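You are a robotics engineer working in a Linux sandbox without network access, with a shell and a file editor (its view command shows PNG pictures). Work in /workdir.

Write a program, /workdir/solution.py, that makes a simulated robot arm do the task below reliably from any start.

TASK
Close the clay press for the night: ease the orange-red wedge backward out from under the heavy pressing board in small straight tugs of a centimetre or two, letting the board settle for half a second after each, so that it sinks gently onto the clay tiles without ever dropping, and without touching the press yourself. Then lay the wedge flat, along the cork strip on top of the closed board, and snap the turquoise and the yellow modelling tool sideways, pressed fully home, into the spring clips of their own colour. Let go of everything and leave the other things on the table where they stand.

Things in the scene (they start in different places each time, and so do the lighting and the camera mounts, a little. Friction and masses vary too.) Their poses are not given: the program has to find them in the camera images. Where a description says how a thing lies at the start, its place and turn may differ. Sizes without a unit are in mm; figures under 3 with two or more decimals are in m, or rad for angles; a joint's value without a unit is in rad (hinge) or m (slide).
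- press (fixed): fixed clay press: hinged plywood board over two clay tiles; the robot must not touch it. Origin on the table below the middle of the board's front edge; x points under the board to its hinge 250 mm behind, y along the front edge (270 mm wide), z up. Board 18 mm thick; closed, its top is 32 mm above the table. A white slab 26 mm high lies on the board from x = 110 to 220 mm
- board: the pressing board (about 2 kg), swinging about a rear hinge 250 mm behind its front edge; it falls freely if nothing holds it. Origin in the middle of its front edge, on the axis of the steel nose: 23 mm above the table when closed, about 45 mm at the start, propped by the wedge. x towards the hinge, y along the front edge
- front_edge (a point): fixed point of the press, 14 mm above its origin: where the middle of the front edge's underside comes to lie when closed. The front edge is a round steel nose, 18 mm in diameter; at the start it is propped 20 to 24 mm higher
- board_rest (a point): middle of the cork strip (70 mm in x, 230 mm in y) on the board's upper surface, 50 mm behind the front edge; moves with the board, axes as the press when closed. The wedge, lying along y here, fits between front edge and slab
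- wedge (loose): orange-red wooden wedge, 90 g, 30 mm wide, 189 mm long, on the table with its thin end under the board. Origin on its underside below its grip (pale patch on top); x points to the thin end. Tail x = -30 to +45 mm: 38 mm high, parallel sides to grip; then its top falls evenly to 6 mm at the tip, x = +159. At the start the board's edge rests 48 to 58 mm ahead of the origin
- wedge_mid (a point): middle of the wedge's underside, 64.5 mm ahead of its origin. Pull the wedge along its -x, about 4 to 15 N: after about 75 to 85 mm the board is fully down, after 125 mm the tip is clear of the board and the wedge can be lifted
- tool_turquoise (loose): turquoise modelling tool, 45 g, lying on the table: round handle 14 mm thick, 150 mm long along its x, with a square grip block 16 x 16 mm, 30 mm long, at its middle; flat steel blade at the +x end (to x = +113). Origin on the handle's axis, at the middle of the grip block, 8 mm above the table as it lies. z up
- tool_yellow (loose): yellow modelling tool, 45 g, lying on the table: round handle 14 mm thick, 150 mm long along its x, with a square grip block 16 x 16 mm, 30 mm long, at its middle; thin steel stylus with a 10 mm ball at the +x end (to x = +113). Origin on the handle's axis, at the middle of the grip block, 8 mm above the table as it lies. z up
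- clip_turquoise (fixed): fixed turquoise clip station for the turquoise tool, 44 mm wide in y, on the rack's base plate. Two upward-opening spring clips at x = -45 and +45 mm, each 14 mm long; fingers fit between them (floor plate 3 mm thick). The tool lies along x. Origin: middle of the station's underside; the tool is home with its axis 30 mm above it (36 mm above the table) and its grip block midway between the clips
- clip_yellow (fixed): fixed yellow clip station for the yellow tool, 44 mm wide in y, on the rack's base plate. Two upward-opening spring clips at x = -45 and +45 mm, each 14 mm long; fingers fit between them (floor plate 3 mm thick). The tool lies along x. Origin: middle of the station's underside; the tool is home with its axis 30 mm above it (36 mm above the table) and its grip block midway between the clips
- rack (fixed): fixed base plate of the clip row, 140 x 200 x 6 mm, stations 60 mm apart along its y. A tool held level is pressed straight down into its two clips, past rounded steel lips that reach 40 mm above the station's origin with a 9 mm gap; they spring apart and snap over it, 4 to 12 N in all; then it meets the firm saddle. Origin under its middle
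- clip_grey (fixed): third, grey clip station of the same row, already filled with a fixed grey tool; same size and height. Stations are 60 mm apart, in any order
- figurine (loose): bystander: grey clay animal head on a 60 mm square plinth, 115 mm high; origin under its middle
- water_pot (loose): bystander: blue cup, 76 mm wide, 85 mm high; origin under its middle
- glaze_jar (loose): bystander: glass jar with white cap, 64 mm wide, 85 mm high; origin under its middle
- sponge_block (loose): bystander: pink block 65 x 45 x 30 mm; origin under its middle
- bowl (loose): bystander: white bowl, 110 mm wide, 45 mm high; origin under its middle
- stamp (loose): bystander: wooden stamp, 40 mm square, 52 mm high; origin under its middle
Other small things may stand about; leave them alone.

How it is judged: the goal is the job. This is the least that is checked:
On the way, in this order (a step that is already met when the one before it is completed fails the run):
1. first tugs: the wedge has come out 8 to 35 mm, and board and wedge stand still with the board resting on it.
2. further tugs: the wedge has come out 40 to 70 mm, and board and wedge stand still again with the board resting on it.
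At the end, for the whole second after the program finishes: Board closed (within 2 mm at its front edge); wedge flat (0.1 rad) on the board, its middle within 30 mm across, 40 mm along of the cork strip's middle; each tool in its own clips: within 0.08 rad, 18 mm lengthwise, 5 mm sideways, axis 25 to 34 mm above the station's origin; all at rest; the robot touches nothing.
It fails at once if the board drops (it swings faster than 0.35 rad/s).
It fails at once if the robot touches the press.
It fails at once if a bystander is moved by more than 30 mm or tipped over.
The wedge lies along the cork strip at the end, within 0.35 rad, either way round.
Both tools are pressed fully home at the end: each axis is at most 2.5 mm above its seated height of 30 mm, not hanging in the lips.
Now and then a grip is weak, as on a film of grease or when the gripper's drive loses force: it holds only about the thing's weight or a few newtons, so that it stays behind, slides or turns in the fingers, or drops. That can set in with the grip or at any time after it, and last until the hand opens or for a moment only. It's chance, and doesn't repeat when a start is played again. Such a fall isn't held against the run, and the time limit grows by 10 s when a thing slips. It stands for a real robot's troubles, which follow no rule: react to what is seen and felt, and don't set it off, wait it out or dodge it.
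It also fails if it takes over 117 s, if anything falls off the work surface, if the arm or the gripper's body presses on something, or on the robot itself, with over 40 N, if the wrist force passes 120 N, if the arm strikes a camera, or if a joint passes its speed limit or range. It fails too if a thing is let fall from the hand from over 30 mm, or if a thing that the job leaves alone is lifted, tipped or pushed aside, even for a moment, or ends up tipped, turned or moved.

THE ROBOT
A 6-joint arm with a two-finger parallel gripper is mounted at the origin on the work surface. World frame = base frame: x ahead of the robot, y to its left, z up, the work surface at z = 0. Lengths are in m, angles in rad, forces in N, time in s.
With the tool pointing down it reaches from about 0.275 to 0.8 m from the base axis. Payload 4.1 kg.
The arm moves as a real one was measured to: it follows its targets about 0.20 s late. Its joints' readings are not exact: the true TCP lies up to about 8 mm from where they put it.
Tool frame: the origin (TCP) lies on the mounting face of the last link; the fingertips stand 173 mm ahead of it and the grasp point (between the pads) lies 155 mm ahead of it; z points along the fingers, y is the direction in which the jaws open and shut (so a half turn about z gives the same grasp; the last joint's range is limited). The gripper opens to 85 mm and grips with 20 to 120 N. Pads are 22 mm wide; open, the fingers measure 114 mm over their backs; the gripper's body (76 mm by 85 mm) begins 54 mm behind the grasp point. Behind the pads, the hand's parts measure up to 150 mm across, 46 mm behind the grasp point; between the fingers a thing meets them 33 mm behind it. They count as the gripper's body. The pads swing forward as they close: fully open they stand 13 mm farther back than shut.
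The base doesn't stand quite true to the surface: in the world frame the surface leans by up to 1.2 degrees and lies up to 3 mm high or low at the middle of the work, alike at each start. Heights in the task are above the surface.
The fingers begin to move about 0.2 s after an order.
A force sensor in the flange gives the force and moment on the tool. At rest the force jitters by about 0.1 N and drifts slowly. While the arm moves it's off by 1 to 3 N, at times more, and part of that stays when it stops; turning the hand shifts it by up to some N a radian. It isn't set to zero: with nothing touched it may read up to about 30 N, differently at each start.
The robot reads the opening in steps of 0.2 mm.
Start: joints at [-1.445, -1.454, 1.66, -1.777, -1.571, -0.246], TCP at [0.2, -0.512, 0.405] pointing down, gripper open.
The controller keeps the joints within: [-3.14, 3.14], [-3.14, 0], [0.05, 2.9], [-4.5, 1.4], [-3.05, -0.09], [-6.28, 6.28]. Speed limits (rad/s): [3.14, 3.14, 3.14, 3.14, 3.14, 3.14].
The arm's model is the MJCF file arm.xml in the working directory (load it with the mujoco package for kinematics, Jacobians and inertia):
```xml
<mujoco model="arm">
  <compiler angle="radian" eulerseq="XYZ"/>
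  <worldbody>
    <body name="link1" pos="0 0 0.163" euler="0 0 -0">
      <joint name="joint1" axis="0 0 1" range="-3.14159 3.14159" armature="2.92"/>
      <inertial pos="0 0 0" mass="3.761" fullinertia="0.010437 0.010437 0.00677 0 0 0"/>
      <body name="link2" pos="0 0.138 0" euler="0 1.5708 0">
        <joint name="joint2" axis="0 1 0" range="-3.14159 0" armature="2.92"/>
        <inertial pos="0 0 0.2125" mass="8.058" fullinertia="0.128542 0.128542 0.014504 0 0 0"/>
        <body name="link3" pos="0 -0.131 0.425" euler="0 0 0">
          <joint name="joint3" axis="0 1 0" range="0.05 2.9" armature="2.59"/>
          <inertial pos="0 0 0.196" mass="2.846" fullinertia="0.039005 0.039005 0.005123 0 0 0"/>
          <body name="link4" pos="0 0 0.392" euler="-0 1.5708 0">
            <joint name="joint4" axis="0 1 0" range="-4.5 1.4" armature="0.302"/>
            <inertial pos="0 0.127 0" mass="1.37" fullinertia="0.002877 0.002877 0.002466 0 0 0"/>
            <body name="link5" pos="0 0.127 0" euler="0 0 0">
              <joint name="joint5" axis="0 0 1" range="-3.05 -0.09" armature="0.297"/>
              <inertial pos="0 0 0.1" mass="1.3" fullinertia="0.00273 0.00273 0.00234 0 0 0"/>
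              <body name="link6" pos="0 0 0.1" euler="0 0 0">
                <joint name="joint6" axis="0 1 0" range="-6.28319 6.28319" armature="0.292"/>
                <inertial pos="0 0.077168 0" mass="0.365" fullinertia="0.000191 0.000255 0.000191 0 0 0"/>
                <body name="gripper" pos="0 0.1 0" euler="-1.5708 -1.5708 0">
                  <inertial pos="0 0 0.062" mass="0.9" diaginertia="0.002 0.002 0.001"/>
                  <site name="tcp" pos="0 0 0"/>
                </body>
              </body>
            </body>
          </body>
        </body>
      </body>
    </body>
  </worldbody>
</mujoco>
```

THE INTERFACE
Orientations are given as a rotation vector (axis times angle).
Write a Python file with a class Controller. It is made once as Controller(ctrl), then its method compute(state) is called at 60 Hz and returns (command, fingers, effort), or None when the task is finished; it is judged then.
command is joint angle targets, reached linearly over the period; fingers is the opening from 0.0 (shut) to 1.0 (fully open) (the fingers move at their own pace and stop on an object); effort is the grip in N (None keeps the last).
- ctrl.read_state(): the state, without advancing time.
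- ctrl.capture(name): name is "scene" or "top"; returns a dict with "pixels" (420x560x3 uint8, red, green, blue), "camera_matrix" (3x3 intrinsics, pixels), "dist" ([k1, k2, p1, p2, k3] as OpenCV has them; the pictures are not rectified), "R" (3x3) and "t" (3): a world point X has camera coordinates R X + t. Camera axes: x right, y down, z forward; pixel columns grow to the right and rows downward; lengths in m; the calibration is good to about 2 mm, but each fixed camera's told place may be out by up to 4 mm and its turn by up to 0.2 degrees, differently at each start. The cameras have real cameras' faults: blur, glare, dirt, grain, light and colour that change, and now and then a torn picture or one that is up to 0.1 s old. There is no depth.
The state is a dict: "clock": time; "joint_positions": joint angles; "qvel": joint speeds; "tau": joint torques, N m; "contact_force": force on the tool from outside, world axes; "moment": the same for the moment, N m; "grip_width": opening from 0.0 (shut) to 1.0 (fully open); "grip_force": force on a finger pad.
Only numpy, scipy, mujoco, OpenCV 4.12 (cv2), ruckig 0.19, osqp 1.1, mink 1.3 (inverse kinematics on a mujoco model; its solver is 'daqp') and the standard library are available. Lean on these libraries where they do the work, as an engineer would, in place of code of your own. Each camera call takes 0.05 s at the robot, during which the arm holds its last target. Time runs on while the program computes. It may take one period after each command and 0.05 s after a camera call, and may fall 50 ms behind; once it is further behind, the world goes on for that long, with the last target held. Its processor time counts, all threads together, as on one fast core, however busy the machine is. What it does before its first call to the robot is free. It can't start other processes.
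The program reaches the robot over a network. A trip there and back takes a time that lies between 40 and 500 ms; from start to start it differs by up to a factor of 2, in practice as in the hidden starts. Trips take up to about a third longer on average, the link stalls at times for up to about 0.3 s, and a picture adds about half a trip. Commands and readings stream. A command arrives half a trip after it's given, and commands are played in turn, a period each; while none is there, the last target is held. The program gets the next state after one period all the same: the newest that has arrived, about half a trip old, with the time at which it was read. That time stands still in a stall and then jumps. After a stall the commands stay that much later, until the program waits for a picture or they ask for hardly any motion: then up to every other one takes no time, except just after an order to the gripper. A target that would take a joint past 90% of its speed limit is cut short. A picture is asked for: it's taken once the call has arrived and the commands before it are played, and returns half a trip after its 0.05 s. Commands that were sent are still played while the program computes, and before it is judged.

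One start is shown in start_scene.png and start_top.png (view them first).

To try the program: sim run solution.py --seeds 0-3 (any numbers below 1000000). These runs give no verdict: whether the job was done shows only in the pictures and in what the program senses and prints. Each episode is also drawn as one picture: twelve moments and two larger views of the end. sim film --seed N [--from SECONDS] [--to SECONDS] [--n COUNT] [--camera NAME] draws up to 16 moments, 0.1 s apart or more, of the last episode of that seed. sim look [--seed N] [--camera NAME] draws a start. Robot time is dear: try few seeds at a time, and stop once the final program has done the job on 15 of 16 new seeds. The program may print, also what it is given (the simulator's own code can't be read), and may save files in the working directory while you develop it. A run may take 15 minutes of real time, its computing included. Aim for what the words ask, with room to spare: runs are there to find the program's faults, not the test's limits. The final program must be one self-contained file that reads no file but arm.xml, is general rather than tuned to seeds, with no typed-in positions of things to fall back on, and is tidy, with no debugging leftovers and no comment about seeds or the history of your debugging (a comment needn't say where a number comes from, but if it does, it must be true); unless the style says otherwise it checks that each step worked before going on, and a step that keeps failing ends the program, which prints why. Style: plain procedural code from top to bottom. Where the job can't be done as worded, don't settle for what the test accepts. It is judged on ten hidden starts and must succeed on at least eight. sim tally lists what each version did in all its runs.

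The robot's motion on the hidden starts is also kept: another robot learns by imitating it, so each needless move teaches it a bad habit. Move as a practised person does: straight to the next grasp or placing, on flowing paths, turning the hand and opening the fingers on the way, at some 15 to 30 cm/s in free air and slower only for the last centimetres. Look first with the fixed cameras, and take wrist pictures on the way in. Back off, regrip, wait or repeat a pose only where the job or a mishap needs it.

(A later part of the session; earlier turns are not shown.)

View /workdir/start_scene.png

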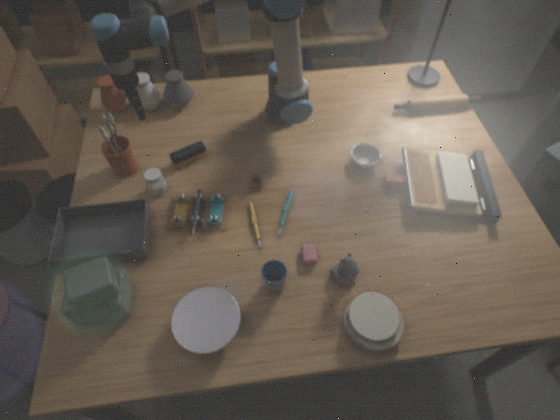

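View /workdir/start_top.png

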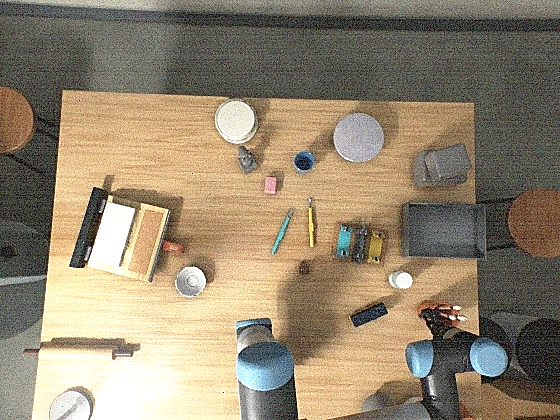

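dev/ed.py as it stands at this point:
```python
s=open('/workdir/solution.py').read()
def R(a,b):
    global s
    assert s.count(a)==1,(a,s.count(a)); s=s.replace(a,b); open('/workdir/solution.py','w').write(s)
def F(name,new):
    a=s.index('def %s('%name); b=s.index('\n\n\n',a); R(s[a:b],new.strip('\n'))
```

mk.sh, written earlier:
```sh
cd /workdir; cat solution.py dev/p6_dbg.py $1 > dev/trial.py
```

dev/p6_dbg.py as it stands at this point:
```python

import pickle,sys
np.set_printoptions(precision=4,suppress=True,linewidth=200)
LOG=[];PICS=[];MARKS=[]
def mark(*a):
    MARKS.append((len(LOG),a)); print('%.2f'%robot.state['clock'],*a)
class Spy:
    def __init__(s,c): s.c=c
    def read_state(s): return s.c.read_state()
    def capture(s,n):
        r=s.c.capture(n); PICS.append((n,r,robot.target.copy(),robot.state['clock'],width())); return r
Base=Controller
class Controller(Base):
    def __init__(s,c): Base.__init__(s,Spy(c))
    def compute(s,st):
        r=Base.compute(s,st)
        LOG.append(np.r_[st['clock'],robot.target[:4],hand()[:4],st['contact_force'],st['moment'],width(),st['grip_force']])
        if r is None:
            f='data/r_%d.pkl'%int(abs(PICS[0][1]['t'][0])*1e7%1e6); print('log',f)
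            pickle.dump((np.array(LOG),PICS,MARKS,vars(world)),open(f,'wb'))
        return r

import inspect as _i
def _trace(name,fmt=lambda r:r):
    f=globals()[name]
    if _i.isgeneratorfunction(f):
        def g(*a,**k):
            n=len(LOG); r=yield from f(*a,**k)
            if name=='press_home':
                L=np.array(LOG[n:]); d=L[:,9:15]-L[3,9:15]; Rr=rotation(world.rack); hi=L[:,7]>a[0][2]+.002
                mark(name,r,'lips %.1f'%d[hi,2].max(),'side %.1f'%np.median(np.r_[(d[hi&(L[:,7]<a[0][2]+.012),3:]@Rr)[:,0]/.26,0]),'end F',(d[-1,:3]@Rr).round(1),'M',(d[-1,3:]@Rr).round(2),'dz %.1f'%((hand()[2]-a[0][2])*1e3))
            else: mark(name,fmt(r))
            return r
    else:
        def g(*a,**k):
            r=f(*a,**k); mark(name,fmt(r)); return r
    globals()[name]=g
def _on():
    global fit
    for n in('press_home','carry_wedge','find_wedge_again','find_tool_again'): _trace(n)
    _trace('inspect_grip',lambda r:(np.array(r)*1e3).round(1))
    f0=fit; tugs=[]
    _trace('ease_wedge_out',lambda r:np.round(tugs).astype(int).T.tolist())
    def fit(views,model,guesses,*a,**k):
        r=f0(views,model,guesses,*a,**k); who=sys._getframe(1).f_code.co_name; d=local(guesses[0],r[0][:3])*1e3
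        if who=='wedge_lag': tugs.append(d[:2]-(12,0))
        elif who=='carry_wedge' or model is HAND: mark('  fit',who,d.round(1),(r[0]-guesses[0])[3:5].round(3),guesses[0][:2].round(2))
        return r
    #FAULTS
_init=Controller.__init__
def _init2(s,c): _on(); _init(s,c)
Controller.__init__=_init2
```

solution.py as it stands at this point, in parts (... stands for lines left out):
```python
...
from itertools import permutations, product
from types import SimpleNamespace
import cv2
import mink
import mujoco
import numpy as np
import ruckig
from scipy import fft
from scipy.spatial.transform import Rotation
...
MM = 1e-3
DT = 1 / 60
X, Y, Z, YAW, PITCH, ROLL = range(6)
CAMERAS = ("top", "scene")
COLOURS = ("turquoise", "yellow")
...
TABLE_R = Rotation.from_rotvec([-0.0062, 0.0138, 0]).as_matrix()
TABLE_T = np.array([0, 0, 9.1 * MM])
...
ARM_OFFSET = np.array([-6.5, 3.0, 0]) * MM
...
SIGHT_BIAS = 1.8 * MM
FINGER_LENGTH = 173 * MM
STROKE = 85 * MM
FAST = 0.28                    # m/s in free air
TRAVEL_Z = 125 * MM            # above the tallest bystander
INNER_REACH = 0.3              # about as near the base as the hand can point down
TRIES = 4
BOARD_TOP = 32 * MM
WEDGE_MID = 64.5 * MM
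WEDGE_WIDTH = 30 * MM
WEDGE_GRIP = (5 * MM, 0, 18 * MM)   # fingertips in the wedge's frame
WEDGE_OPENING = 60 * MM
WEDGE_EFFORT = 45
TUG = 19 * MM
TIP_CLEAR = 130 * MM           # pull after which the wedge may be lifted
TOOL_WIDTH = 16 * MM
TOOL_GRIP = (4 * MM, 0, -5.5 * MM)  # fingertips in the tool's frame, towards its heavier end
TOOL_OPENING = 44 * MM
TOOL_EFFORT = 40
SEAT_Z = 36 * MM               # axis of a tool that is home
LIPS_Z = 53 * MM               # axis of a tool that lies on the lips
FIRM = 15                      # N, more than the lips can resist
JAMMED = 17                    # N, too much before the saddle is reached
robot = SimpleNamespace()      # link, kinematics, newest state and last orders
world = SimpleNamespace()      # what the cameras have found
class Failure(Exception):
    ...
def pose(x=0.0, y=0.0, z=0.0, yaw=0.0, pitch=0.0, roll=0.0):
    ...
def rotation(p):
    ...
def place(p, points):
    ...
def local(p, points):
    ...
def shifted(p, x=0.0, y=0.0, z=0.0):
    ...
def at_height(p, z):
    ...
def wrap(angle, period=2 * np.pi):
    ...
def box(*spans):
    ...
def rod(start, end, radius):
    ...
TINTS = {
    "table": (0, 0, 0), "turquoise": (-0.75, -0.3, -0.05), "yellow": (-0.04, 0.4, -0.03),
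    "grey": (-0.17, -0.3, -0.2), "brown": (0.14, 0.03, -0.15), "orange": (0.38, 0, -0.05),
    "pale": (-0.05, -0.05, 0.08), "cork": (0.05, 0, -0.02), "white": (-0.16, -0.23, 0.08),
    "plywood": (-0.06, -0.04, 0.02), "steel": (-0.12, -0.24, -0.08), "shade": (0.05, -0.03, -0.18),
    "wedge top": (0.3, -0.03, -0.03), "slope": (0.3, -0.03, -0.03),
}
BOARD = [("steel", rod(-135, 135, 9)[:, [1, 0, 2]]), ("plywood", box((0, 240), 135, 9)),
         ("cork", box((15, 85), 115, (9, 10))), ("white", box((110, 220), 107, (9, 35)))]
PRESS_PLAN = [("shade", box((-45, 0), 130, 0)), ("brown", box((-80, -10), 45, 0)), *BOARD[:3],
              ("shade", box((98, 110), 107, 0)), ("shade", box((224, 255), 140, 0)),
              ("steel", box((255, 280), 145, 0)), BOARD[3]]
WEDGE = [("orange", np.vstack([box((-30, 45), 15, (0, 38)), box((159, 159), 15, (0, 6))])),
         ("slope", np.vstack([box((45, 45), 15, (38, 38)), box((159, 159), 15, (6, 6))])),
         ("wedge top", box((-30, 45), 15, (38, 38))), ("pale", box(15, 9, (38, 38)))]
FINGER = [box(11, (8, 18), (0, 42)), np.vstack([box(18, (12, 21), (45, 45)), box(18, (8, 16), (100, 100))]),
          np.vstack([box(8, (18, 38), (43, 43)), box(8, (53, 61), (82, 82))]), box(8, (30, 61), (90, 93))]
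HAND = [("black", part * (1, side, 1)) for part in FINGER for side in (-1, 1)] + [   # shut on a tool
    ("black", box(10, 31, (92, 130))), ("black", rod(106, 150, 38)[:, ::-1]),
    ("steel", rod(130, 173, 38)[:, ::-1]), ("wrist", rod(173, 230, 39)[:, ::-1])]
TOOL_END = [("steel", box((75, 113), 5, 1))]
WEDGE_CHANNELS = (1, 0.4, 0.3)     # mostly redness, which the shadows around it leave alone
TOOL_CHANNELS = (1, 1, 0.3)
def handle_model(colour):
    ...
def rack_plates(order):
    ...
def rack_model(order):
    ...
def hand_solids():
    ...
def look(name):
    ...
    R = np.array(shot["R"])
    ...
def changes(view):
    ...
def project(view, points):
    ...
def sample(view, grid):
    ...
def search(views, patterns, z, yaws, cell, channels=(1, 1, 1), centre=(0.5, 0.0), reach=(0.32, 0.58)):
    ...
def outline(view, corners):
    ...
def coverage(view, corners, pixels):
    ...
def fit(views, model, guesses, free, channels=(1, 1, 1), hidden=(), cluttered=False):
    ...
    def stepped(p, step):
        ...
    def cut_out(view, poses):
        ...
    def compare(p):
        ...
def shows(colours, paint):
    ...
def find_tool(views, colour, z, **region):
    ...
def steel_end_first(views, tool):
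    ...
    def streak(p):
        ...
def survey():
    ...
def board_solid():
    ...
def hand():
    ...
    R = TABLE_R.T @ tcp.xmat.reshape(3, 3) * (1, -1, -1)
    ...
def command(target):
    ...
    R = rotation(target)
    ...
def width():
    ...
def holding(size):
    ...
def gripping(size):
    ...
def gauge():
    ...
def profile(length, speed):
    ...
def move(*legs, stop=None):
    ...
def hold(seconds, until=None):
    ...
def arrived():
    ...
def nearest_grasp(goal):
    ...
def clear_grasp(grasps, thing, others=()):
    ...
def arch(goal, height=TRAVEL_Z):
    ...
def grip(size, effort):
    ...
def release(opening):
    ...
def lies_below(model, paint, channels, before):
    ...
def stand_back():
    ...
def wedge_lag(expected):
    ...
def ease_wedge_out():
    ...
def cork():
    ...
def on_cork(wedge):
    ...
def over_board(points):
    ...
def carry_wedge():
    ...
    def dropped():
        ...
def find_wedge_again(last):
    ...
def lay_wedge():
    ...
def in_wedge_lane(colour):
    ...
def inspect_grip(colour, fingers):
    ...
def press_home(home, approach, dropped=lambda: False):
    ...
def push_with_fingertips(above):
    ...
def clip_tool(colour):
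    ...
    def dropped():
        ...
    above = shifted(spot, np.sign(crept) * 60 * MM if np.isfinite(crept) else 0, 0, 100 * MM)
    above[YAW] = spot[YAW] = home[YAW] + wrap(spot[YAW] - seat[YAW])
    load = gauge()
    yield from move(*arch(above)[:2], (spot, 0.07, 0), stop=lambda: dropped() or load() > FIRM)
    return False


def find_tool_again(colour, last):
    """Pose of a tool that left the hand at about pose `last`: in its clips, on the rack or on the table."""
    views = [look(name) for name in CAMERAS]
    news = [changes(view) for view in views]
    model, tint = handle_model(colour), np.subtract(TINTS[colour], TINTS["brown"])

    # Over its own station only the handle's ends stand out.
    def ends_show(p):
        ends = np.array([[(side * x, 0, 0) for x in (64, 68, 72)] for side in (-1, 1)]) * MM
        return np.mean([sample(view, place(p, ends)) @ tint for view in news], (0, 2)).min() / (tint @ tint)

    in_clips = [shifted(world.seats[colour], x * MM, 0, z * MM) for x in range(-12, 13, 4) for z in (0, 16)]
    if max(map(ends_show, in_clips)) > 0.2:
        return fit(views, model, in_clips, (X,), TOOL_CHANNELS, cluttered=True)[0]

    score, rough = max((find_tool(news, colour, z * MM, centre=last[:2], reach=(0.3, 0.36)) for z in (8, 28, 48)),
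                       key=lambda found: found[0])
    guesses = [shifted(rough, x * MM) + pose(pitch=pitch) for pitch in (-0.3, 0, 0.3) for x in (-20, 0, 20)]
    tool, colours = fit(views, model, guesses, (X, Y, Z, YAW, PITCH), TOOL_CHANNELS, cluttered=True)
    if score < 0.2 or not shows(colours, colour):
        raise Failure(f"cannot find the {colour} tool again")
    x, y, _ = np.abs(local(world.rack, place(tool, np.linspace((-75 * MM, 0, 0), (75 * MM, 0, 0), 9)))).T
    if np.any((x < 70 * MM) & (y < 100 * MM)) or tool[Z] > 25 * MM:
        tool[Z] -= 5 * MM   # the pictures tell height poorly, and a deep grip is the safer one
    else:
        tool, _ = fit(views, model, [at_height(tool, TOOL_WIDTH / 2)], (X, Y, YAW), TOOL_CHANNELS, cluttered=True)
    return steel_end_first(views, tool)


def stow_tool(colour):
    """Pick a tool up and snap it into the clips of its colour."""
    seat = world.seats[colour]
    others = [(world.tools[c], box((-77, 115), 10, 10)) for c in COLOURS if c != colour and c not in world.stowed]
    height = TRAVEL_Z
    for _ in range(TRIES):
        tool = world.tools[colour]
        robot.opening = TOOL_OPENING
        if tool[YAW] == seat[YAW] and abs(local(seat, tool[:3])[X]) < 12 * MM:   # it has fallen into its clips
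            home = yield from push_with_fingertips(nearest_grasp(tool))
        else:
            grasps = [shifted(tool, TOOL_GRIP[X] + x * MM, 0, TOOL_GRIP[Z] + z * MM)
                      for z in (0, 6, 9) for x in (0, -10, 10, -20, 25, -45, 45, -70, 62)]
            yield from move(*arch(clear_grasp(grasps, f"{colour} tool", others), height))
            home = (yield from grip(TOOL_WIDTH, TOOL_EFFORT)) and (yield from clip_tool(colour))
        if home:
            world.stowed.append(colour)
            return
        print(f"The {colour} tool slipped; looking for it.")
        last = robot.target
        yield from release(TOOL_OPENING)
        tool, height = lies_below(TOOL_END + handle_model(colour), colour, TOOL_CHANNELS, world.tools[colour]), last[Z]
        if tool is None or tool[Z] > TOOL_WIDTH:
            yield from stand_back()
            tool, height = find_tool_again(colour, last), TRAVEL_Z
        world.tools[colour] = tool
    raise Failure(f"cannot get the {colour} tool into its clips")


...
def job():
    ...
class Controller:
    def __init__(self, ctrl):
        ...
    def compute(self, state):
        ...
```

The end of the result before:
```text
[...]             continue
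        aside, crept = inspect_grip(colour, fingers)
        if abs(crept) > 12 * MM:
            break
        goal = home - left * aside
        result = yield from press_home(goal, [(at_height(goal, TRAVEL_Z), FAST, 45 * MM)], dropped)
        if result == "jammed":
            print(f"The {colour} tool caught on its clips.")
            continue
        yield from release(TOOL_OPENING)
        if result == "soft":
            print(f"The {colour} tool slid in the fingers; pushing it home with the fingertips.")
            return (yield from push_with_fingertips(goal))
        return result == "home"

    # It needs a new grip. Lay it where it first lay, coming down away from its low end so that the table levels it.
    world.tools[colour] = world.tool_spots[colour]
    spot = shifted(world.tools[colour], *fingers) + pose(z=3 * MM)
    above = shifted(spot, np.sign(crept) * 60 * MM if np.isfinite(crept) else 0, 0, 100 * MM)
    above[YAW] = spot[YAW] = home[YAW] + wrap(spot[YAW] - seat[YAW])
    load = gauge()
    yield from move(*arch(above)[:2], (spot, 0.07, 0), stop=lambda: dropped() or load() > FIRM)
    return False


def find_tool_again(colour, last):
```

```bash
cd /workdir/dev; python - <<'E'
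from ed import R,F
F("find_tool_again",'''
def find_tool_again(colour, last):
    """Pose of a tool that left the hand at about pose `last`: in its clips, on the rack or on the table."""
    views = [look(name) for name in CAMERAS]
    news = [changes(view) for view in views]
    model = handle_model(colour)
    score, rough = max((find_tool(news, colour, z * MM, centre=last[:2], reach=(0.22, 0.36)) for z in (8, 28, 48)),
                       key=lambda found: found[0])

    # Over its own station the search misses it: only the handle's ends stand out, against the rack's plate.
    tint = np.subtract(TINTS[colour], TINTS["brown"])
    ends = np.array([[(side * x, 0, 0) for x in (64, 68, 72)] for side in (-1, 1)]) * MM
    seated = [shifted(world.seats[colour], x * MM, 0, z) for x in range(-20, 21, 5) for z in (0, LIPS_Z - SEAT_Z)]
    ends_show = max(np.mean([sample(view, place(p, ends)) @ tint for view in news]) for p in seated)
    if score < 0.45 and ends_show > 0.17 * tint @ tint:
        return fit(views, model, seated, (X,), TOOL_CHANNELS, cluttered=True)[0]

    guesses = [shifted(rough, x * MM) + pose(pitch=pitch) for pitch in (-0.3, 0, 0.3) for x in (-20, 0, 20)]
    tool, colours = fit(views, model, guesses, (X, Y, Z, YAW, PITCH), TOOL_CHANNELS, cluttered=True)
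    if score < 0.2 or not shows(colours, colour):
        raise Failure(f"cannot find the {colour} tool again")
    x, y, _ = np.abs(local(world.rack, place(tool, np.linspace((-75 * MM, 0, 0), (75 * MM, 0, 0), 9)))).T
    if np.any((x < 70 * MM) & (y < 100 * MM)) or tool[Z] > 25 * MM:
        tool[Z] -= 5 * MM   # the pictures tell height poorly, and a deep grip is the safer one
    else:
        tool, _ = fit(views, model, [at_height(tool, TOOL_WIDTH / 2)], (X, Y, YAW), TOOL_CHANNELS, cluttered=True)
    return steel_end_first(views, tool)


def in_clips(tool, seat):
    x, y, _ = np.abs(local(seat, tool[:3]))
    return x < 12 * MM and y < 3 * MM and abs(wrap(tool[YAW] - seat[YAW])) < 0.05
''')
R("if tool[YAW] == seat[YAW] and abs(local(seat, tool[:3])[X]) < 12 * MM:   # it has fallen into its clips","if in_clips(tool, seat):")
E
cd ..; sed -i "s/'find_tool_again'): _trace/'find_tool_again','lies_below'): _trace/" dev/p6_dbg.py; sh dev/mk.sh dev/faults.py
echo '[["clip_tool","T[2]>.1",15.7,0.13],["press_home","world.stowed and T[2]<.11 and T[2]>.08",26,0.4],["carry_wedge","T[2]>.019",31,9]]' > dev/faults.json; sim run dev/trial.py --seeds 103
echo '[["clip_tool","T[1]<world.rack[1]+.12",26,0.4],["clip_tool","world.stowed and T[1]<world.rack[1]+.06",26,0.4]]' > dev/faults.json; sim run dev/trial.py --seeds 110
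```

```text
seed 103: ran (58.42 s, 0.36 s of it while the program computed)
  peaks (forces smoothed over 0.04 s; joint_speed as a share of its limit): {'wrist_N': 35.26, 'joint_speed': 0.63}
  printed:
    The turquoise tool lies in the wedge's way; putting it away first.
    6.53 INJECT ['clip_tool', 'T[2]>.1', 15.7, 0.13]
    9.07   fit inspect_grip [2.4 1.5 0. ] [0. 0.] [ 0.47 -0.22]
    9.07 inspect_grip [ 3.3 -7.8]
    12.74 press_home home lips 6.3 side 0.9 end F [-9.3  7.4 22. ] M [ 2.2   2.63 -0.1 ] dz 0.1
    The yellow tool lies in the wedge's way; putting it away first.
    18.72   fit inspect_grip [1.3 1.4 0. ] [0. 0.] [ 0.48 -0.16]
    18.72 inspect_grip [3.2 2.1]
    19.84 INJECT ['press_home', 'world.stowed and T[2]<.11 and T[2]>.08', 26, 0.4]
    20.61 press_home dropped lips 1.1 side 0.0 end F [ 0.5 -1.3  0.4] M [-0.05 -0.02 -0.  ] dz 38.3
    The yellow tool slipped; looking for it.
    21.29 lies_below None
    23.27 find_tool_again [ 0.4713 -0.2091  0.036  -0.0293  0.      0.    ]
    29.53 press_home home lips 2.3 side 0.0 end F [-8.   3.6 20.7] M [ 1.01  2.34 -0.02] dz -0.5
    43.99 ease_wedge_out [[1, 1, 2, 1, 2, 1, 0], [-1, 0, 0, 1, 1, 1, 1]]
    44.58 INJECT ['carry_wedge', 'T[2]>.019', 31, 9]
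    45.69   fit carry_wedge [  0.4   0.  -60.1] [0.    0.031] [ 0.51 -0.01]
    47.52 carry_wedge False
    The wedge slipped on its way to the cork strip; looking for it.
    48.32 lies_below [ 0.5179 -0.0074  0.      1.556   0.      0.    ]
    51.42   fit carry_wedge [ 3.6 -0.  -6.1] [0.    0.001] [ 0.52 -0.01]
    54.81   fit carry_wedge [ 2.  -6.1  0. ] [0. 0.] [0.44 0.24]
    54.81 carry_wedge True
    Done.
    log data/r_554790.pkl
seed 103 drawn, picture: /workdir/pics/film_39_103.png
1 run
seed 110: stopped at 50.10 s: the force at the wrist passed 120 N (50.1 s, 0.4 s of it while the program computed)
  peaks (forces smoothed over 0.04 s; joint_speed as a share of its limit): {'wrist_N': 130.82, 'joint_speed': 0.62}
  printed:
    16.65 ease_wedge_out [[-1, 0, 1, 0, 2, 2, 1], [-5, -4, -4, -4, -4, -4, -4]]
    18.23   fit carry_wedge [ 0.7  0.  -2.9] [0.    0.018] [0.56 0.13]
    21.48   fit carry_wedge [  9.7 -13.1   0. ] [0. 0.] [0.48 0.38]
    21.48 carry_wedge True
    27.35 INJECT ['clip_tool', 'T[1]<world.rack[1]+.12', 26, 0.4]
    The yellow tool slipped; looking for it.
    28.69 lies_below None
    30.48 find_tool_again [ 0.4655 -0.2718  0.0142 -0.1551 -0.1167  0.    ]
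    35.48   fit inspect_grip [-0.2 -1.   0. ] [0. 0.] [ 0.48 -0.26]
    35.48 inspect_grip [0.8 0.1]
    38.84 press_home home lips 6.3 side -3.3 end F [-13.2   1.2  22.3] M [0.15 3.21 0.01] dz 0.6
    44.17 INJECT ['clip_tool', 'world.stowed and T[1]<world.rack[1]+.06', 26, 0.4]
    The turquoise tool slipped; looking for it.
    45.60 lies_below None
    47.29 find_tool_again [ 0.4466 -0.3317  0.0118 -0.2102 -0.1043  0.    ]
seed 110 drawn, picture: /workdir/pics/film_40_110.png
1 run
```

```bash
cd /workdir; sim film --seed 110 --from 47.5 --to 50.1 --n 4 --camera top; f=$(ls -t pics/*.png | head -1); python - $f <<'E'
import cv2,sys,numpy as np
a=cv2.imread(sys.argv[1]); print(a.shape)
b=cv2.imread('pics/film_40_110.png')
cv2.imwrite('pics/f.png',np.vstack([cv2.resize(a,(1800,a.shape[0]*1800//a.shape[1]),interpolation=cv2.INTER_CUBIC),cv2.resize(b[830:950,620:980],(1800,600),interpolation=cv2.INTER_CUBIC)]))
E
```

View /workdir/pics/f.png

```text
picture: /workdir/pics/part_0_110.png
(900, 1200, 3)
```

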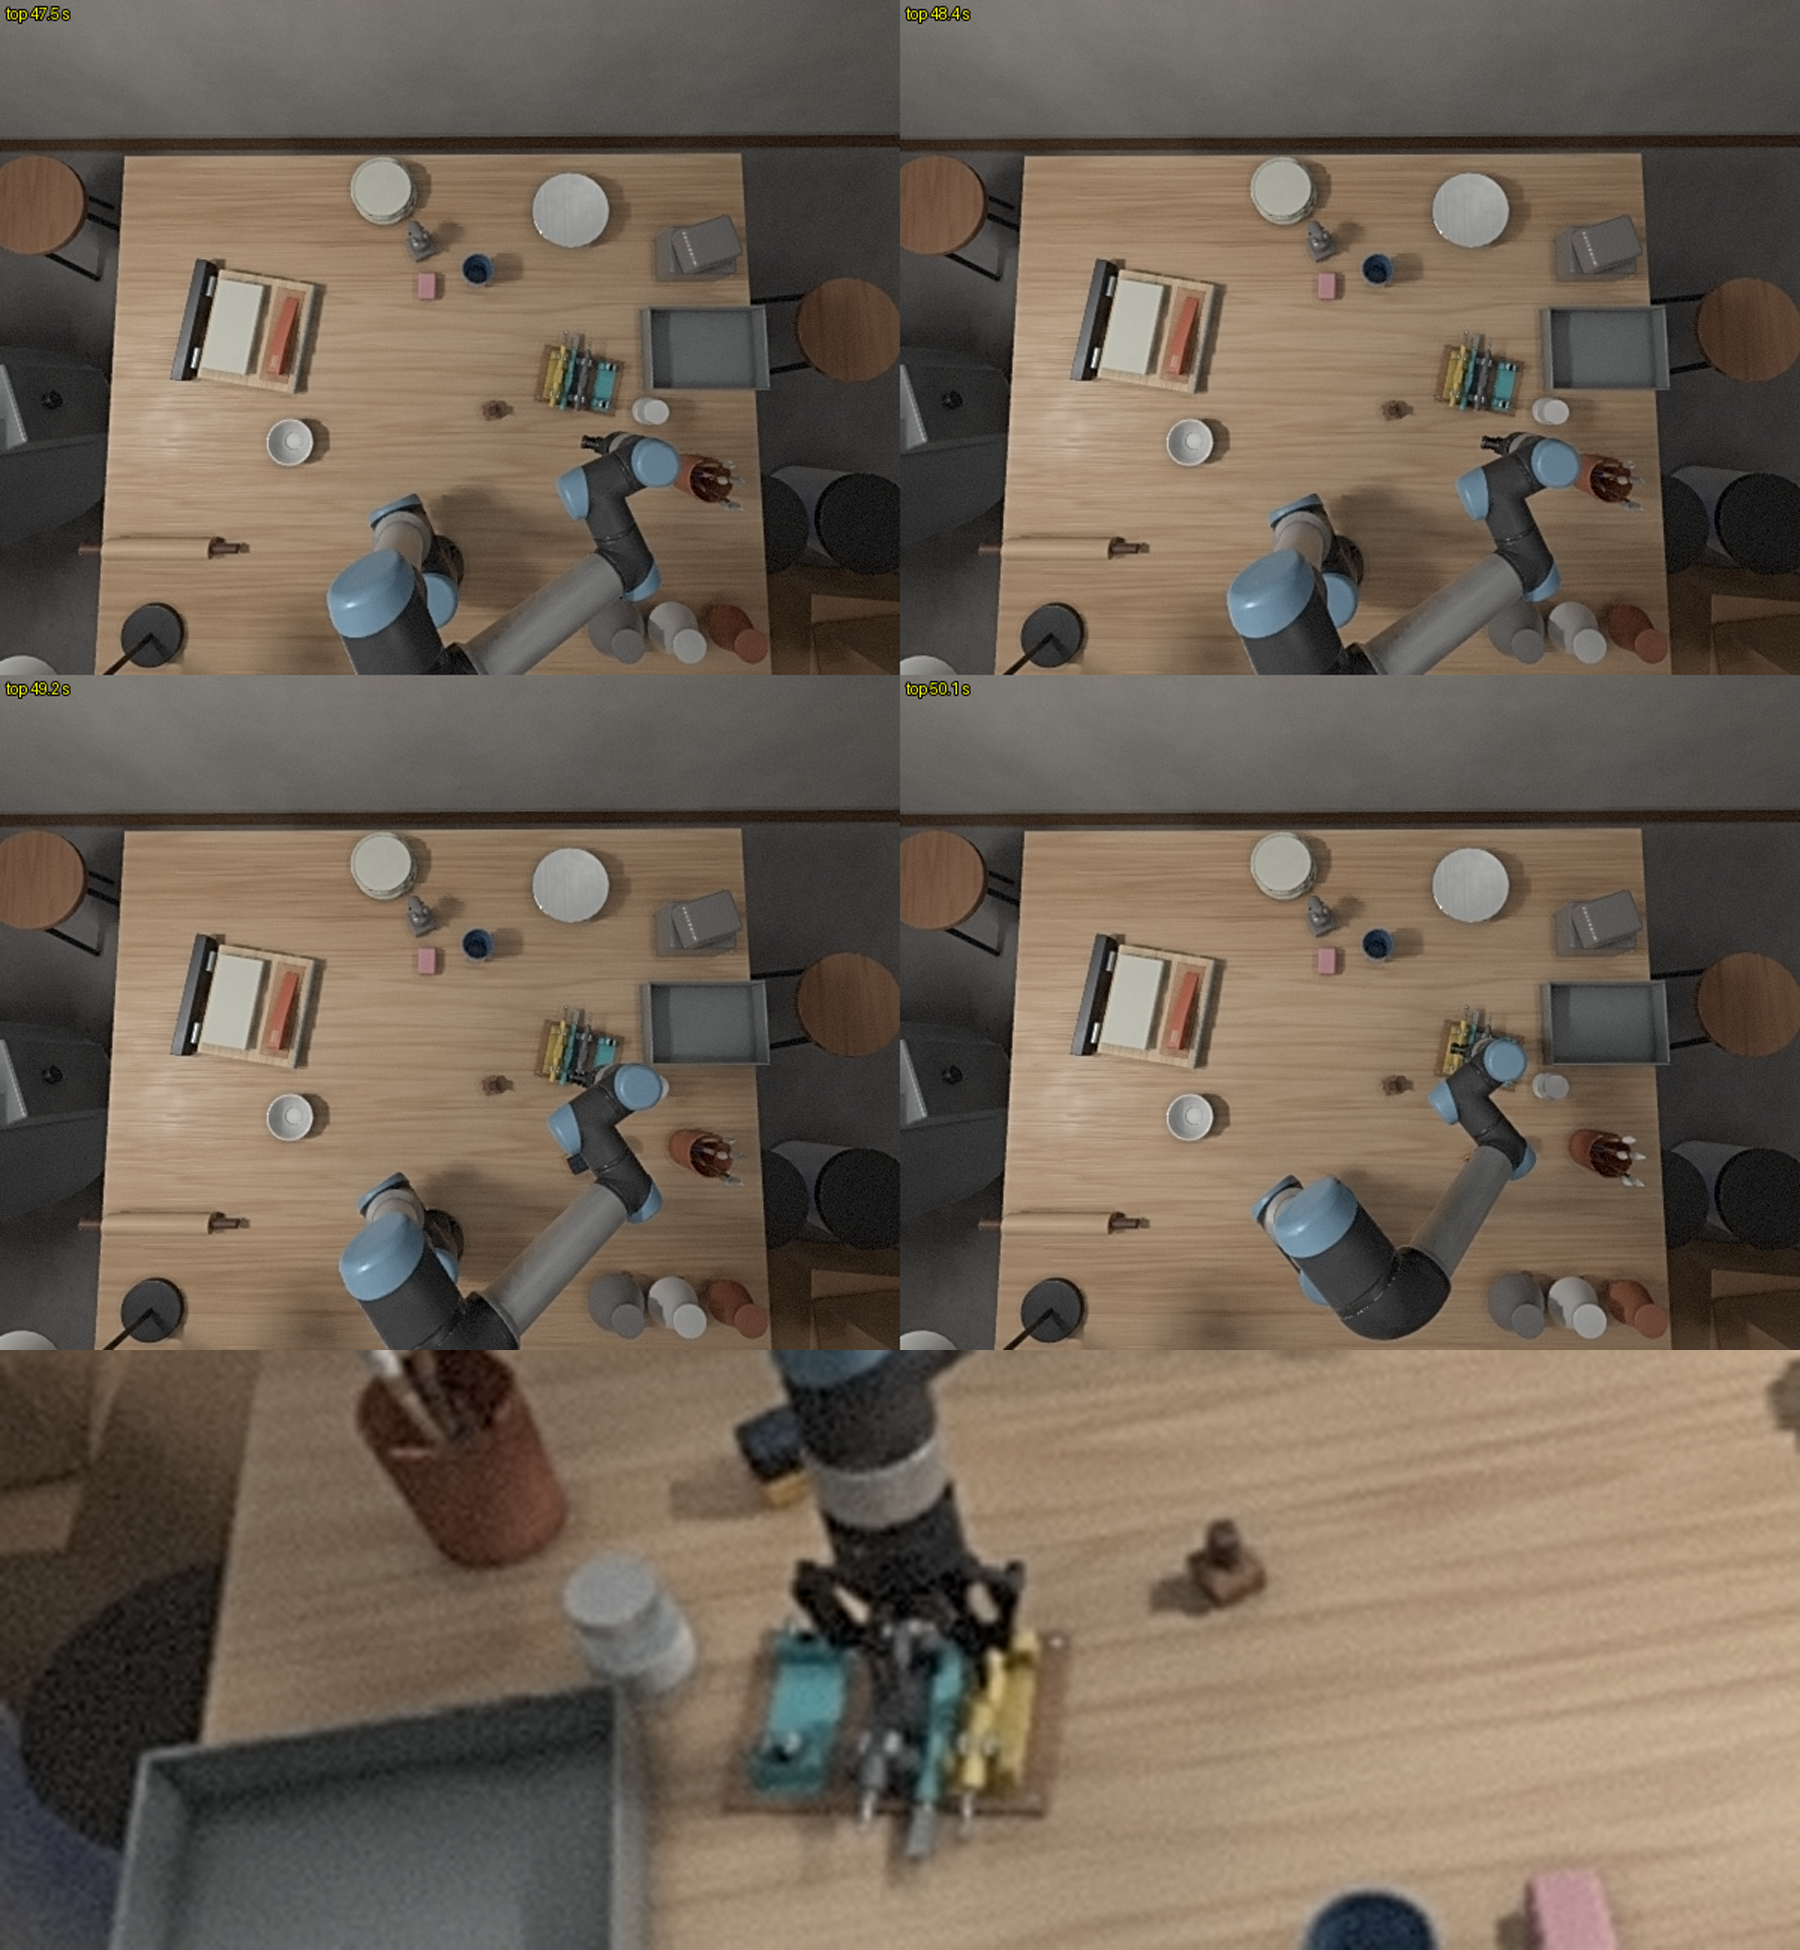

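```bash
cd /workdir/dev; python - <<'E'
from ed import R,F
F("clear_grasp",'''
def clear_grasp(grasps, openings, thing, others=()):
    """The first grasp at which the hand keeps clear of table, press, rack and others. Orders its opening."""
    press = at_height(world.board, 0)
    obstacles = [(press, box((-15, 300), 150, (0, 38))), (press, box((104, 300), 115, (0, 64))),
                 (press, box((235, 310), 155, (0, 100))), (world.rack, box(72, 102, (0, 8))),
                 (world.rack, box(60, 84, (0, 11))), *others]
    obstacles += [(world.rack, box(x, 85, (0, 49))) for x in ((-55, -35), (35, 55))]
    obstacles += [(world.seats[colour], box((-80, 118), 9, (-36, 11))) for colour in world.stowed]
    for opening, grasp in product(openings, grasps):
        w = opening / MM / 2
        levels = [(11, (8, w, w + 8), 0), (18, (w, w + 30), 40), (18, (w + 55,), 64), (38, (0, 43), 72)]
        skin = np.array([(x, side * y, z) for reach, ys, z in levels
                         for x in (-reach, 0, reach) for y in ys for side in (-1, 1)]) * MM
        grasp = grasp + pose(z=max(0, 2.5 * MM - place(grasp, skin)[:, Z].min()))
        tests = [(local(frame, place(grasp, skin)), corners) for frame, corners in obstacles]
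        if not any(((points > c.min(0)) & (points < c.max(0))).all(1).any() for points, c in tests):
            robot.opening = opening
            return nearest_grasp(grasp)
    raise Failure(f"the {thing} lies where the fingers cannot get at it")
''')
R('clear_grasp(grasps, "wedge")','clear_grasp(grasps, (WEDGE_OPENING, 44 * MM), "wedge")')
R("{c: shifted(world.rack, 0, (orders[index].index(c) - 1) * 60 * MM, SEAT_Z) for c in COLOURS}","{c: shifted(world.rack, 0, y * MM, SEAT_Z) for c, y in zip(orders[index], (-60, 0, 60))}\n    world.stowed = [\"grey\"]")
R("        world.stowed = []\n","")
F("stow_tool",'''
def pick_tool(colour, height):
    """Travel to a tool at this height and grip it, by its block if there is room. Returns whether it is held."""
    tool = world.tools[colour]
    others = [(world.tools[c], box((-77, 115), 10, 10)) for c in COLOURS if c != colour and c not in world.stowed]
    grasps = [shifted(tool, TOOL_GRIP[X] + x * MM, y * MM, TOOL_GRIP[Z] + z * MM)
              for y in (0, 2, -2) for z in (0, 6) for x in (0, -10, 10, -20, 25, -45, 45, -70, 62)]
    grasp = clear_grasp(grasps, (TOOL_OPENING, 23 * MM), f"{colour} tool", others)
    if tool[Z] > TOOL_WIDTH / 2 + MM:   # it has fallen onto something: feel the way down
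        yield from move(*arch(grasp + pose(z=38 * MM)))
        load = gauge()
        if not (yield from move((grasp, 0.008, 0), stop=lambda: load() > 7)):
            return False
    else:
        yield from move(*arch(grasp, height))
    return (yield from grip(TOOL_WIDTH, TOOL_EFFORT))


def stow_tool(colour):
    """Pick a tool up and snap it into the clips of its colour."""
    height = TRAVEL_Z
    for _ in range(TRIES):
        if in_clips(world.tools[colour], world.seats[colour]):
            robot.opening = 0.0
            home = yield from push_with_fingertips(nearest_grasp(world.tools[colour]))
        else:
            home = (yield from pick_tool(colour, height)) and (yield from clip_tool(colour))
        if home:
            world.stowed.append(colour)
            return

        print(f"The {colour} tool slipped; looking for it.")
        last = robot.target
        yield from release(max(robot.opening, TOOL_WIDTH + 7 * MM) if robot.opening else TOOL_OPENING)
        tool, height = lies_below(TOOL_END + handle_model(colour), colour, TOOL_CHANNELS, world.tools[colour]), last[Z]
        if tool is None or tool[Z] > TOOL_WIDTH:
            yield from stand_back()
            tool, height = find_tool_again(colour, last), TRAVEL_Z
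        world.tools[colour] = tool
    raise Failure(f"cannot get the {colour} tool into its clips")
''')
R("max(robot.opening, TOOL_WIDTH + 7 * MM) if robot.opening else TOOL_OPENING","robot.opening or TOOL_OPENING")
R("        tool[Z] -= 5 * MM   #","        tool[Z] = max(tool[Z] - 5 * MM, 12 * MM)   #")
E
cd ..; sh dev/mk.sh dev/faults.py
cat >> dev/trial.py <<'E'
_ig=inspect_grip; _n=[0]
def inspect_grip(c,f):
    a,b=_ig(c,f); _n[0]+=1
    return a,(b+.02 if _n[0]==1 else b)
E
echo '[["clip_tool","len(world.stowed)>1 and T[1]<world.rack[1]+.06",26,0.4]]' > dev/faults.json; sim run dev/trial.py --seeds 110
sh dev/mk.sh; sim run dev/trial.py --seeds 5,101,102,104,105,106 | grep -v "fit inspect"
```

```text
seed 110: ran (72.94 s, 0.85 s of it while the program computed)
  peaks (forces smoothed over 0.04 s; joint_speed as a share of its limit): {'wrist_N': 47.31, 'joint_speed': 0.62}
  printed:
    16.89 ease_wedge_out [[-2, 0, 1, 0, 2, 2, 2], [-6, -4, -4, -4, -4, -4, -4]]
    18.41   fit carry_wedge [ 0.5  0.  -2.6] [0.    0.018] [0.56 0.13]
    21.71   fit carry_wedge [  9.4 -13.1   0. ] [0. 0.] [0.48 0.38]
    21.71 carry_wedge True
    28.32   fit inspect_grip [0.1 0.2 0. ] [0. 0.] [ 0.47 -0.25]
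    28.32 inspect_grip [ 2.  18.4]
    The yellow tool slipped; looking for it.
    33.01 lies_below [ 0.5518 -0.018   0.008  -0.4294  0.      0.    ]
    37.12   fit inspect_grip [0.1 1.3 0. ] [0. 0.] [ 0.47 -0.25]
    37.12 inspect_grip [3.1 2.4]
    40.67 press_home home lips 5.6 side 0.3 end F [-9.7  5.5 22. ] M [ 1.52  2.85 -0.03] dz 0.1
    46.05 INJECT ['clip_tool', 'len(world.stowed)>1 and T[1]<world.rack[1]+.06', 26, 0.4]
    The turquoise tool slipped; looking for it.
    47.44 lies_below None
    49.15 find_tool_again [ 0.4485 -0.3309  0.0135 -0.2033 -0.1104  0.    ]
    The turquoise tool slipped; looking for it.
    54.42 lies_below None
    56.36 find_tool_again [ 0.4473 -0.331   0.0126 -0.2072 -0.1056  0.    ]
    The turquoise tool slipped; looking for it.
    61.47 lies_below None
    63.42 find_tool_again [ 0.4474 -0.331   0.0127 -0.2076 -0.1057  0.    ]
    The turquoise tool slipped; looking for it.
    68.72 lies_below None
    70.65 find_tool_again [ 0.4474 -0.331   0.0127 -0.2076 -0.1056  0.    ]
    Giving up: cannot get the turquoise tool into its clips.
    log data/r_429886.pkl
seed 110 drawn, picture: /workdir/pics/film_41_110.png
1 run
seed 5: ran (48.64 s, 0.44 s of it while the program computed)
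  peaks (forces smoothed over 0.04 s; joint_speed as a share of its limit): {'wrist_N': 28.29, 'joint_speed': 0.61}
  printed:
    The yellow tool lies in the wedge's way; putting it away first.
    9.04 inspect_grip [-0.4  5.7]
    12.84 press_home home lips 4.6 side -1.7 end F [-8.5  5.2 18.5] M [ 1.48  2.5  -0.04] dz 0.4
    29.12 ease_wedge_out [[2, 3, 2, 1, 2, 2, 1], [-2, -2, -3, -3, -3, -3, -4]]
    30.75   fit carry_wedge [ 2.5  0.  -4.6] [0.    0.022] [0.57 0.1 ]
    34.11   fit carry_wedge [  4.4 -12.2   0. ] [0. 0.] [0.55 0.35]
    34.11 carry_wedge True
    41.15 inspect_grip [-0.3 -4.2]
    44.83 press_home home lips 5.0 side -1.3 end F [-8.9  3.8 19.1] M [1.37 2.55 0.02] dz 0.3
    Done.
    log data/r_597155.pkl
seed 101: ran (45.38 s, 0.33 s of it while the program computed)
  peaks (forces smoothed over 0.04 s; joint_speed as a share of its limit): {'wrist_N': 29.47, 'joint_speed': 0.6}
  printed:
    17.12 ease_wedge_out [[0, 2, 3, 1, 3, 3, 0], [-4, 0, 1, 1, 1, 2, 3]]
    18.72   fit carry_wedge [-7.9  0.  -4.1] [ 0.    -0.083] [0.51 0.2 ]
    22.01   fit carry_wedge [11.9 -1.   0. ] [0. 0.] [0.51 0.44]
    22.01 carry_wedge True
    28.50 inspect_grip [ 1.2 -0.8]
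    32.08 press_home home lips 5.7 side 0.6 end F [-8.9  4.8 20.6] M [ 1.38  2.61 -0.04] dz 0.1
    38.02 inspect_grip [ 1.4 -5.6]
    41.63 press_home home lips 4.9 side -0.4 end F [-8.   4.8 19.9] M [1.49 2.49 0.  ] dz 0.1
    Done.
    log data/r_508723.pkl
seed 102: ran (101.23 s, 0.4 s of it while the program computed)
  peaks (forces smoothed over 0.04 s; joint_speed as a share of its limit): {'wrist_N': 103.67, 'joint_speed': 0.63}
  printed:
    16.61 ease_wedge_out [[3, 2, 2, 2, 2, 1, 2], [0, 0, 1, 2, 2, 3, 4]]
    18.18   fit carry_wedge [ 0.7 -0.  -2.4] [ 0.    -0.055] [0.44 0.1 ]
    21.51   fit carry_wedge [0.2 1.8 0. ] [0. 0.] [0.46 0.34]
    21.51 carry_wedge True
    The turquoise tool slipped; looking for it.
    27.12 lies_below [ 0.4125 -0.0409  0.008   0.1348  0.      0.    ]
    31.69 inspect_grip [1.3 3.2]
    35.43 press_home home lips 5.2 side -0.3 end F [-7.9  6.5 18.8] M [ 1.68  2.5  -0.05] dz 0.2
    41.17 inspect_grip [1.  2.4]
    43.78 press_home jammed lips 92.6 side 0.0 end F [-24.4   6.5  75.2] M [1.43 6.49 0.37] dz 16.3
    The yellow tool caught on its clips.
    45.42 inspect_grip [  0.1 -12.4]
    The yellow tool slipped; looking for it.
    49.60 lies_below [ 0.6347 -0.0668  0.008  -0.2512  0.      0.    ]
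    53.09 inspect_grip [0.8 1.8]
    55.70 press_home jammed lips 88.3 side 0.0 end F [-29.4   9.9  87.8] M [2.69 7.82 0.06] dz 16.1
    The yellow tool caught on its clips.
    57.38 inspect_grip [ -0.  -12.4]
    The yellow tool slipped; looking for it.
    61.44 lies_below [ 0.6345 -0.0664  0.008  -0.2559  0.      0.    ]
    64.88 inspect_grip [0.6 2.2]
    67.56 press_home jammed lips 86.3 side 0.0 end F [-24.2   1.5  80.8] M [0.01 6.41 0.59] dz 15.9
    The yellow tool caught on its clips.
    69.25 inspect_grip [  0.2 -11.6]
    71.88 press_home jammed lips 92.1 side 0.0 end F [-34.   18.9  86.6] M [ 5.04  9.21 -0.43] dz 16.0
    The yellow tool caught on its clips.
    73.47 inspect_grip [  0.1 -11.8]
    76.17 press_home jammed lips 96.1 side 0.0 end F [-38.9  20.8  94.4] M [ 5.59 10.36 -0.46] dz 15.9
    The yellow tool caught on its clips.
    The yellow tool slipped; looking for it.
    80.45 lies_below [ 0.6349 -0.0663  0.008  -0.2703  0.      0.    ]
    83.88 inspect_grip [0.7 2.6]
    86.66 press_home jammed lips 96.9 side 0.0 end F [-34.9  14.7  91.6] M [ 4.06  9.13 -0.04] dz 16.2
    The yellow tool caught on its clips.
    88.31 inspect_grip [ 0.2 -9.6]
    90.89 press_home jammed lips 90.0 side 0.0 end F [-33.4  20.6  86.8] M [ 5.43  8.84 -0.22] dz 16.2
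    The yellow tool caught on its clips.
    92.53 inspect_grip [ 0.  -9.8]
    95.11 press_home jammed lips 87.9 side 0.0 end F [-31.9  12.4  85.9] M [3.1  8.57 0.04] dz 16.2
    The yellow tool caught on its clips.
    The yellow tool slipped; looking for it.
    99.34 lies_below [ 0.6356 -0.0666  0.008  -0.2566  0.      0.    ]
    Giving up: cannot get the yellow tool into its clips.
    log data/r_613139.pkl
seed 104: ran (45.13 s, 0.5 s of it while the program computed)
  peaks (forces smoothed over 0.04 s; joint_speed as a share of its limit): {'wrist_N': 30.6, 'joint_speed': 0.61}
  printed:
    16.98 ease_wedge_out [[3, 1, 2, 2, 2, 2, 1], [-2, -2, -2, -1, 0, 0, 1]]
    18.58   fit carry_wedge [ 0.6  0.  -1.9] [ 0.    -0.021] [0.54 0.1 ]
    21.89   fit carry_wedge [ 5.5 -2.7  0. ] [0. 0.] [0.56 0.34]
    21.89 carry_wedge True
    28.17 inspect_grip [ 1.5 -9.7]
    31.89 press_home home lips 5.8 side 2.3 end F [-8.8  7.6 19.5] M [ 2.48  2.63 -0.08] dz 0.0
    37.67 inspect_grip [0.8 0.9]
    41.24 press_home home lips 5.6 side 1.5 end F [-8.8  7.7 19.5] M [ 2.05  2.61 -0.09] dz 0.1
    Done.
    log data/r_741742.pkl
seed 105: ran (44.76 s, 0.53 s of it while the program computed)
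  peaks (forces smoothed over 0.04 s; joint_speed as a share of its limit): {'wrist_N': 32.98, 'joint_speed': 0.63}
  printed:
    16.58 ease_wedge_out [[2, 2, 2, 2, 0, 1, 1], [0, 1, 1, 1, 2, 2, 2]]
    18.14   fit carry_wedge [ 1.7 -0.   0.7] [0.    0.001] [0.47 0.06]
    21.39   fit carry_wedge [-0.9 -0.2  0. ] [0. 0.] [0.48 0.3 ]
    21.39 carry_wedge True
    28.07 inspect_grip [3.6 1.6]
    31.61 press_home home lips 5.1 side -0.6 end F [-8.5  4.8 20.9] M [ 1.4   2.53 -0.04] dz 0.1
    37.42 inspect_grip [ 2.5 -8.9]
    40.99 press_home home lips 5.2 side -3.1 end F [-8.7  3.8 19.8] M [ 1.17  2.49 -0.05] dz 0.2
    Done.
    log data/r_482965.pkl
seed 106: ran (50.28 s, 0.24 s of it while the program computed)
  peaks (forces smoothed over 0.04 s; joint_speed as a share of its limit): {'wrist_N': 38.34, 'joint_speed': 0.61}
  printed:
    16.71 ease_wedge_out [[-1, 1, 2, 1, 0, 0, -1], [-1, -1, -1, -1, -2, -2, -2]]
    18.28   fit carry_wedge [ 1.5  0.  -6. ] [ 0.    -0.018] [0.61 0.06]
    21.62   fit carry_wedge [ 3.4 -9.2  0. ] [0. 0.] [0.57 0.31]
    21.62 carry_wedge True
    27.98 inspect_grip [-0.5 -6.6]
    33.02 press_home soft lips 6.7 side 1.5 end F [-0.8  0.8  0.1] M [ 0.37 -0.01 -0.02] dz -3.2
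    The turquoise tool slid in the fingers; pushing it home with the fingertips.
    37.89 press_home home lips 1.2 side -0.0 end F [-5.3  4.7 19.6] M [ 1.35  1.46 -0.01] dz -0.4
    43.21 inspect_grip [-0.2  1.5]
    46.59 press_home home lips 4.9 side 2.2 end F [-7.4 11.2 24. ] M [ 3.2   2.18 -0.07] dz 0.1
    Done.
    log data/r_410028.pkl
seed 5 drawn, picture: /workdir/pics/film_47_5.png
seed 101 drawn, picture: /workdir/pics/film_47_101.png
seed 102 drawn, picture: /workdir/pics/film_47_102.png
seed 104 drawn, picture: /workdir/pics/film_47_104.png
seed 105 drawn, picture: /workdir/pics/film_47_105.png
seed 106 drawn, picture: /workdir/pics/film_47_106.png
6 run
```

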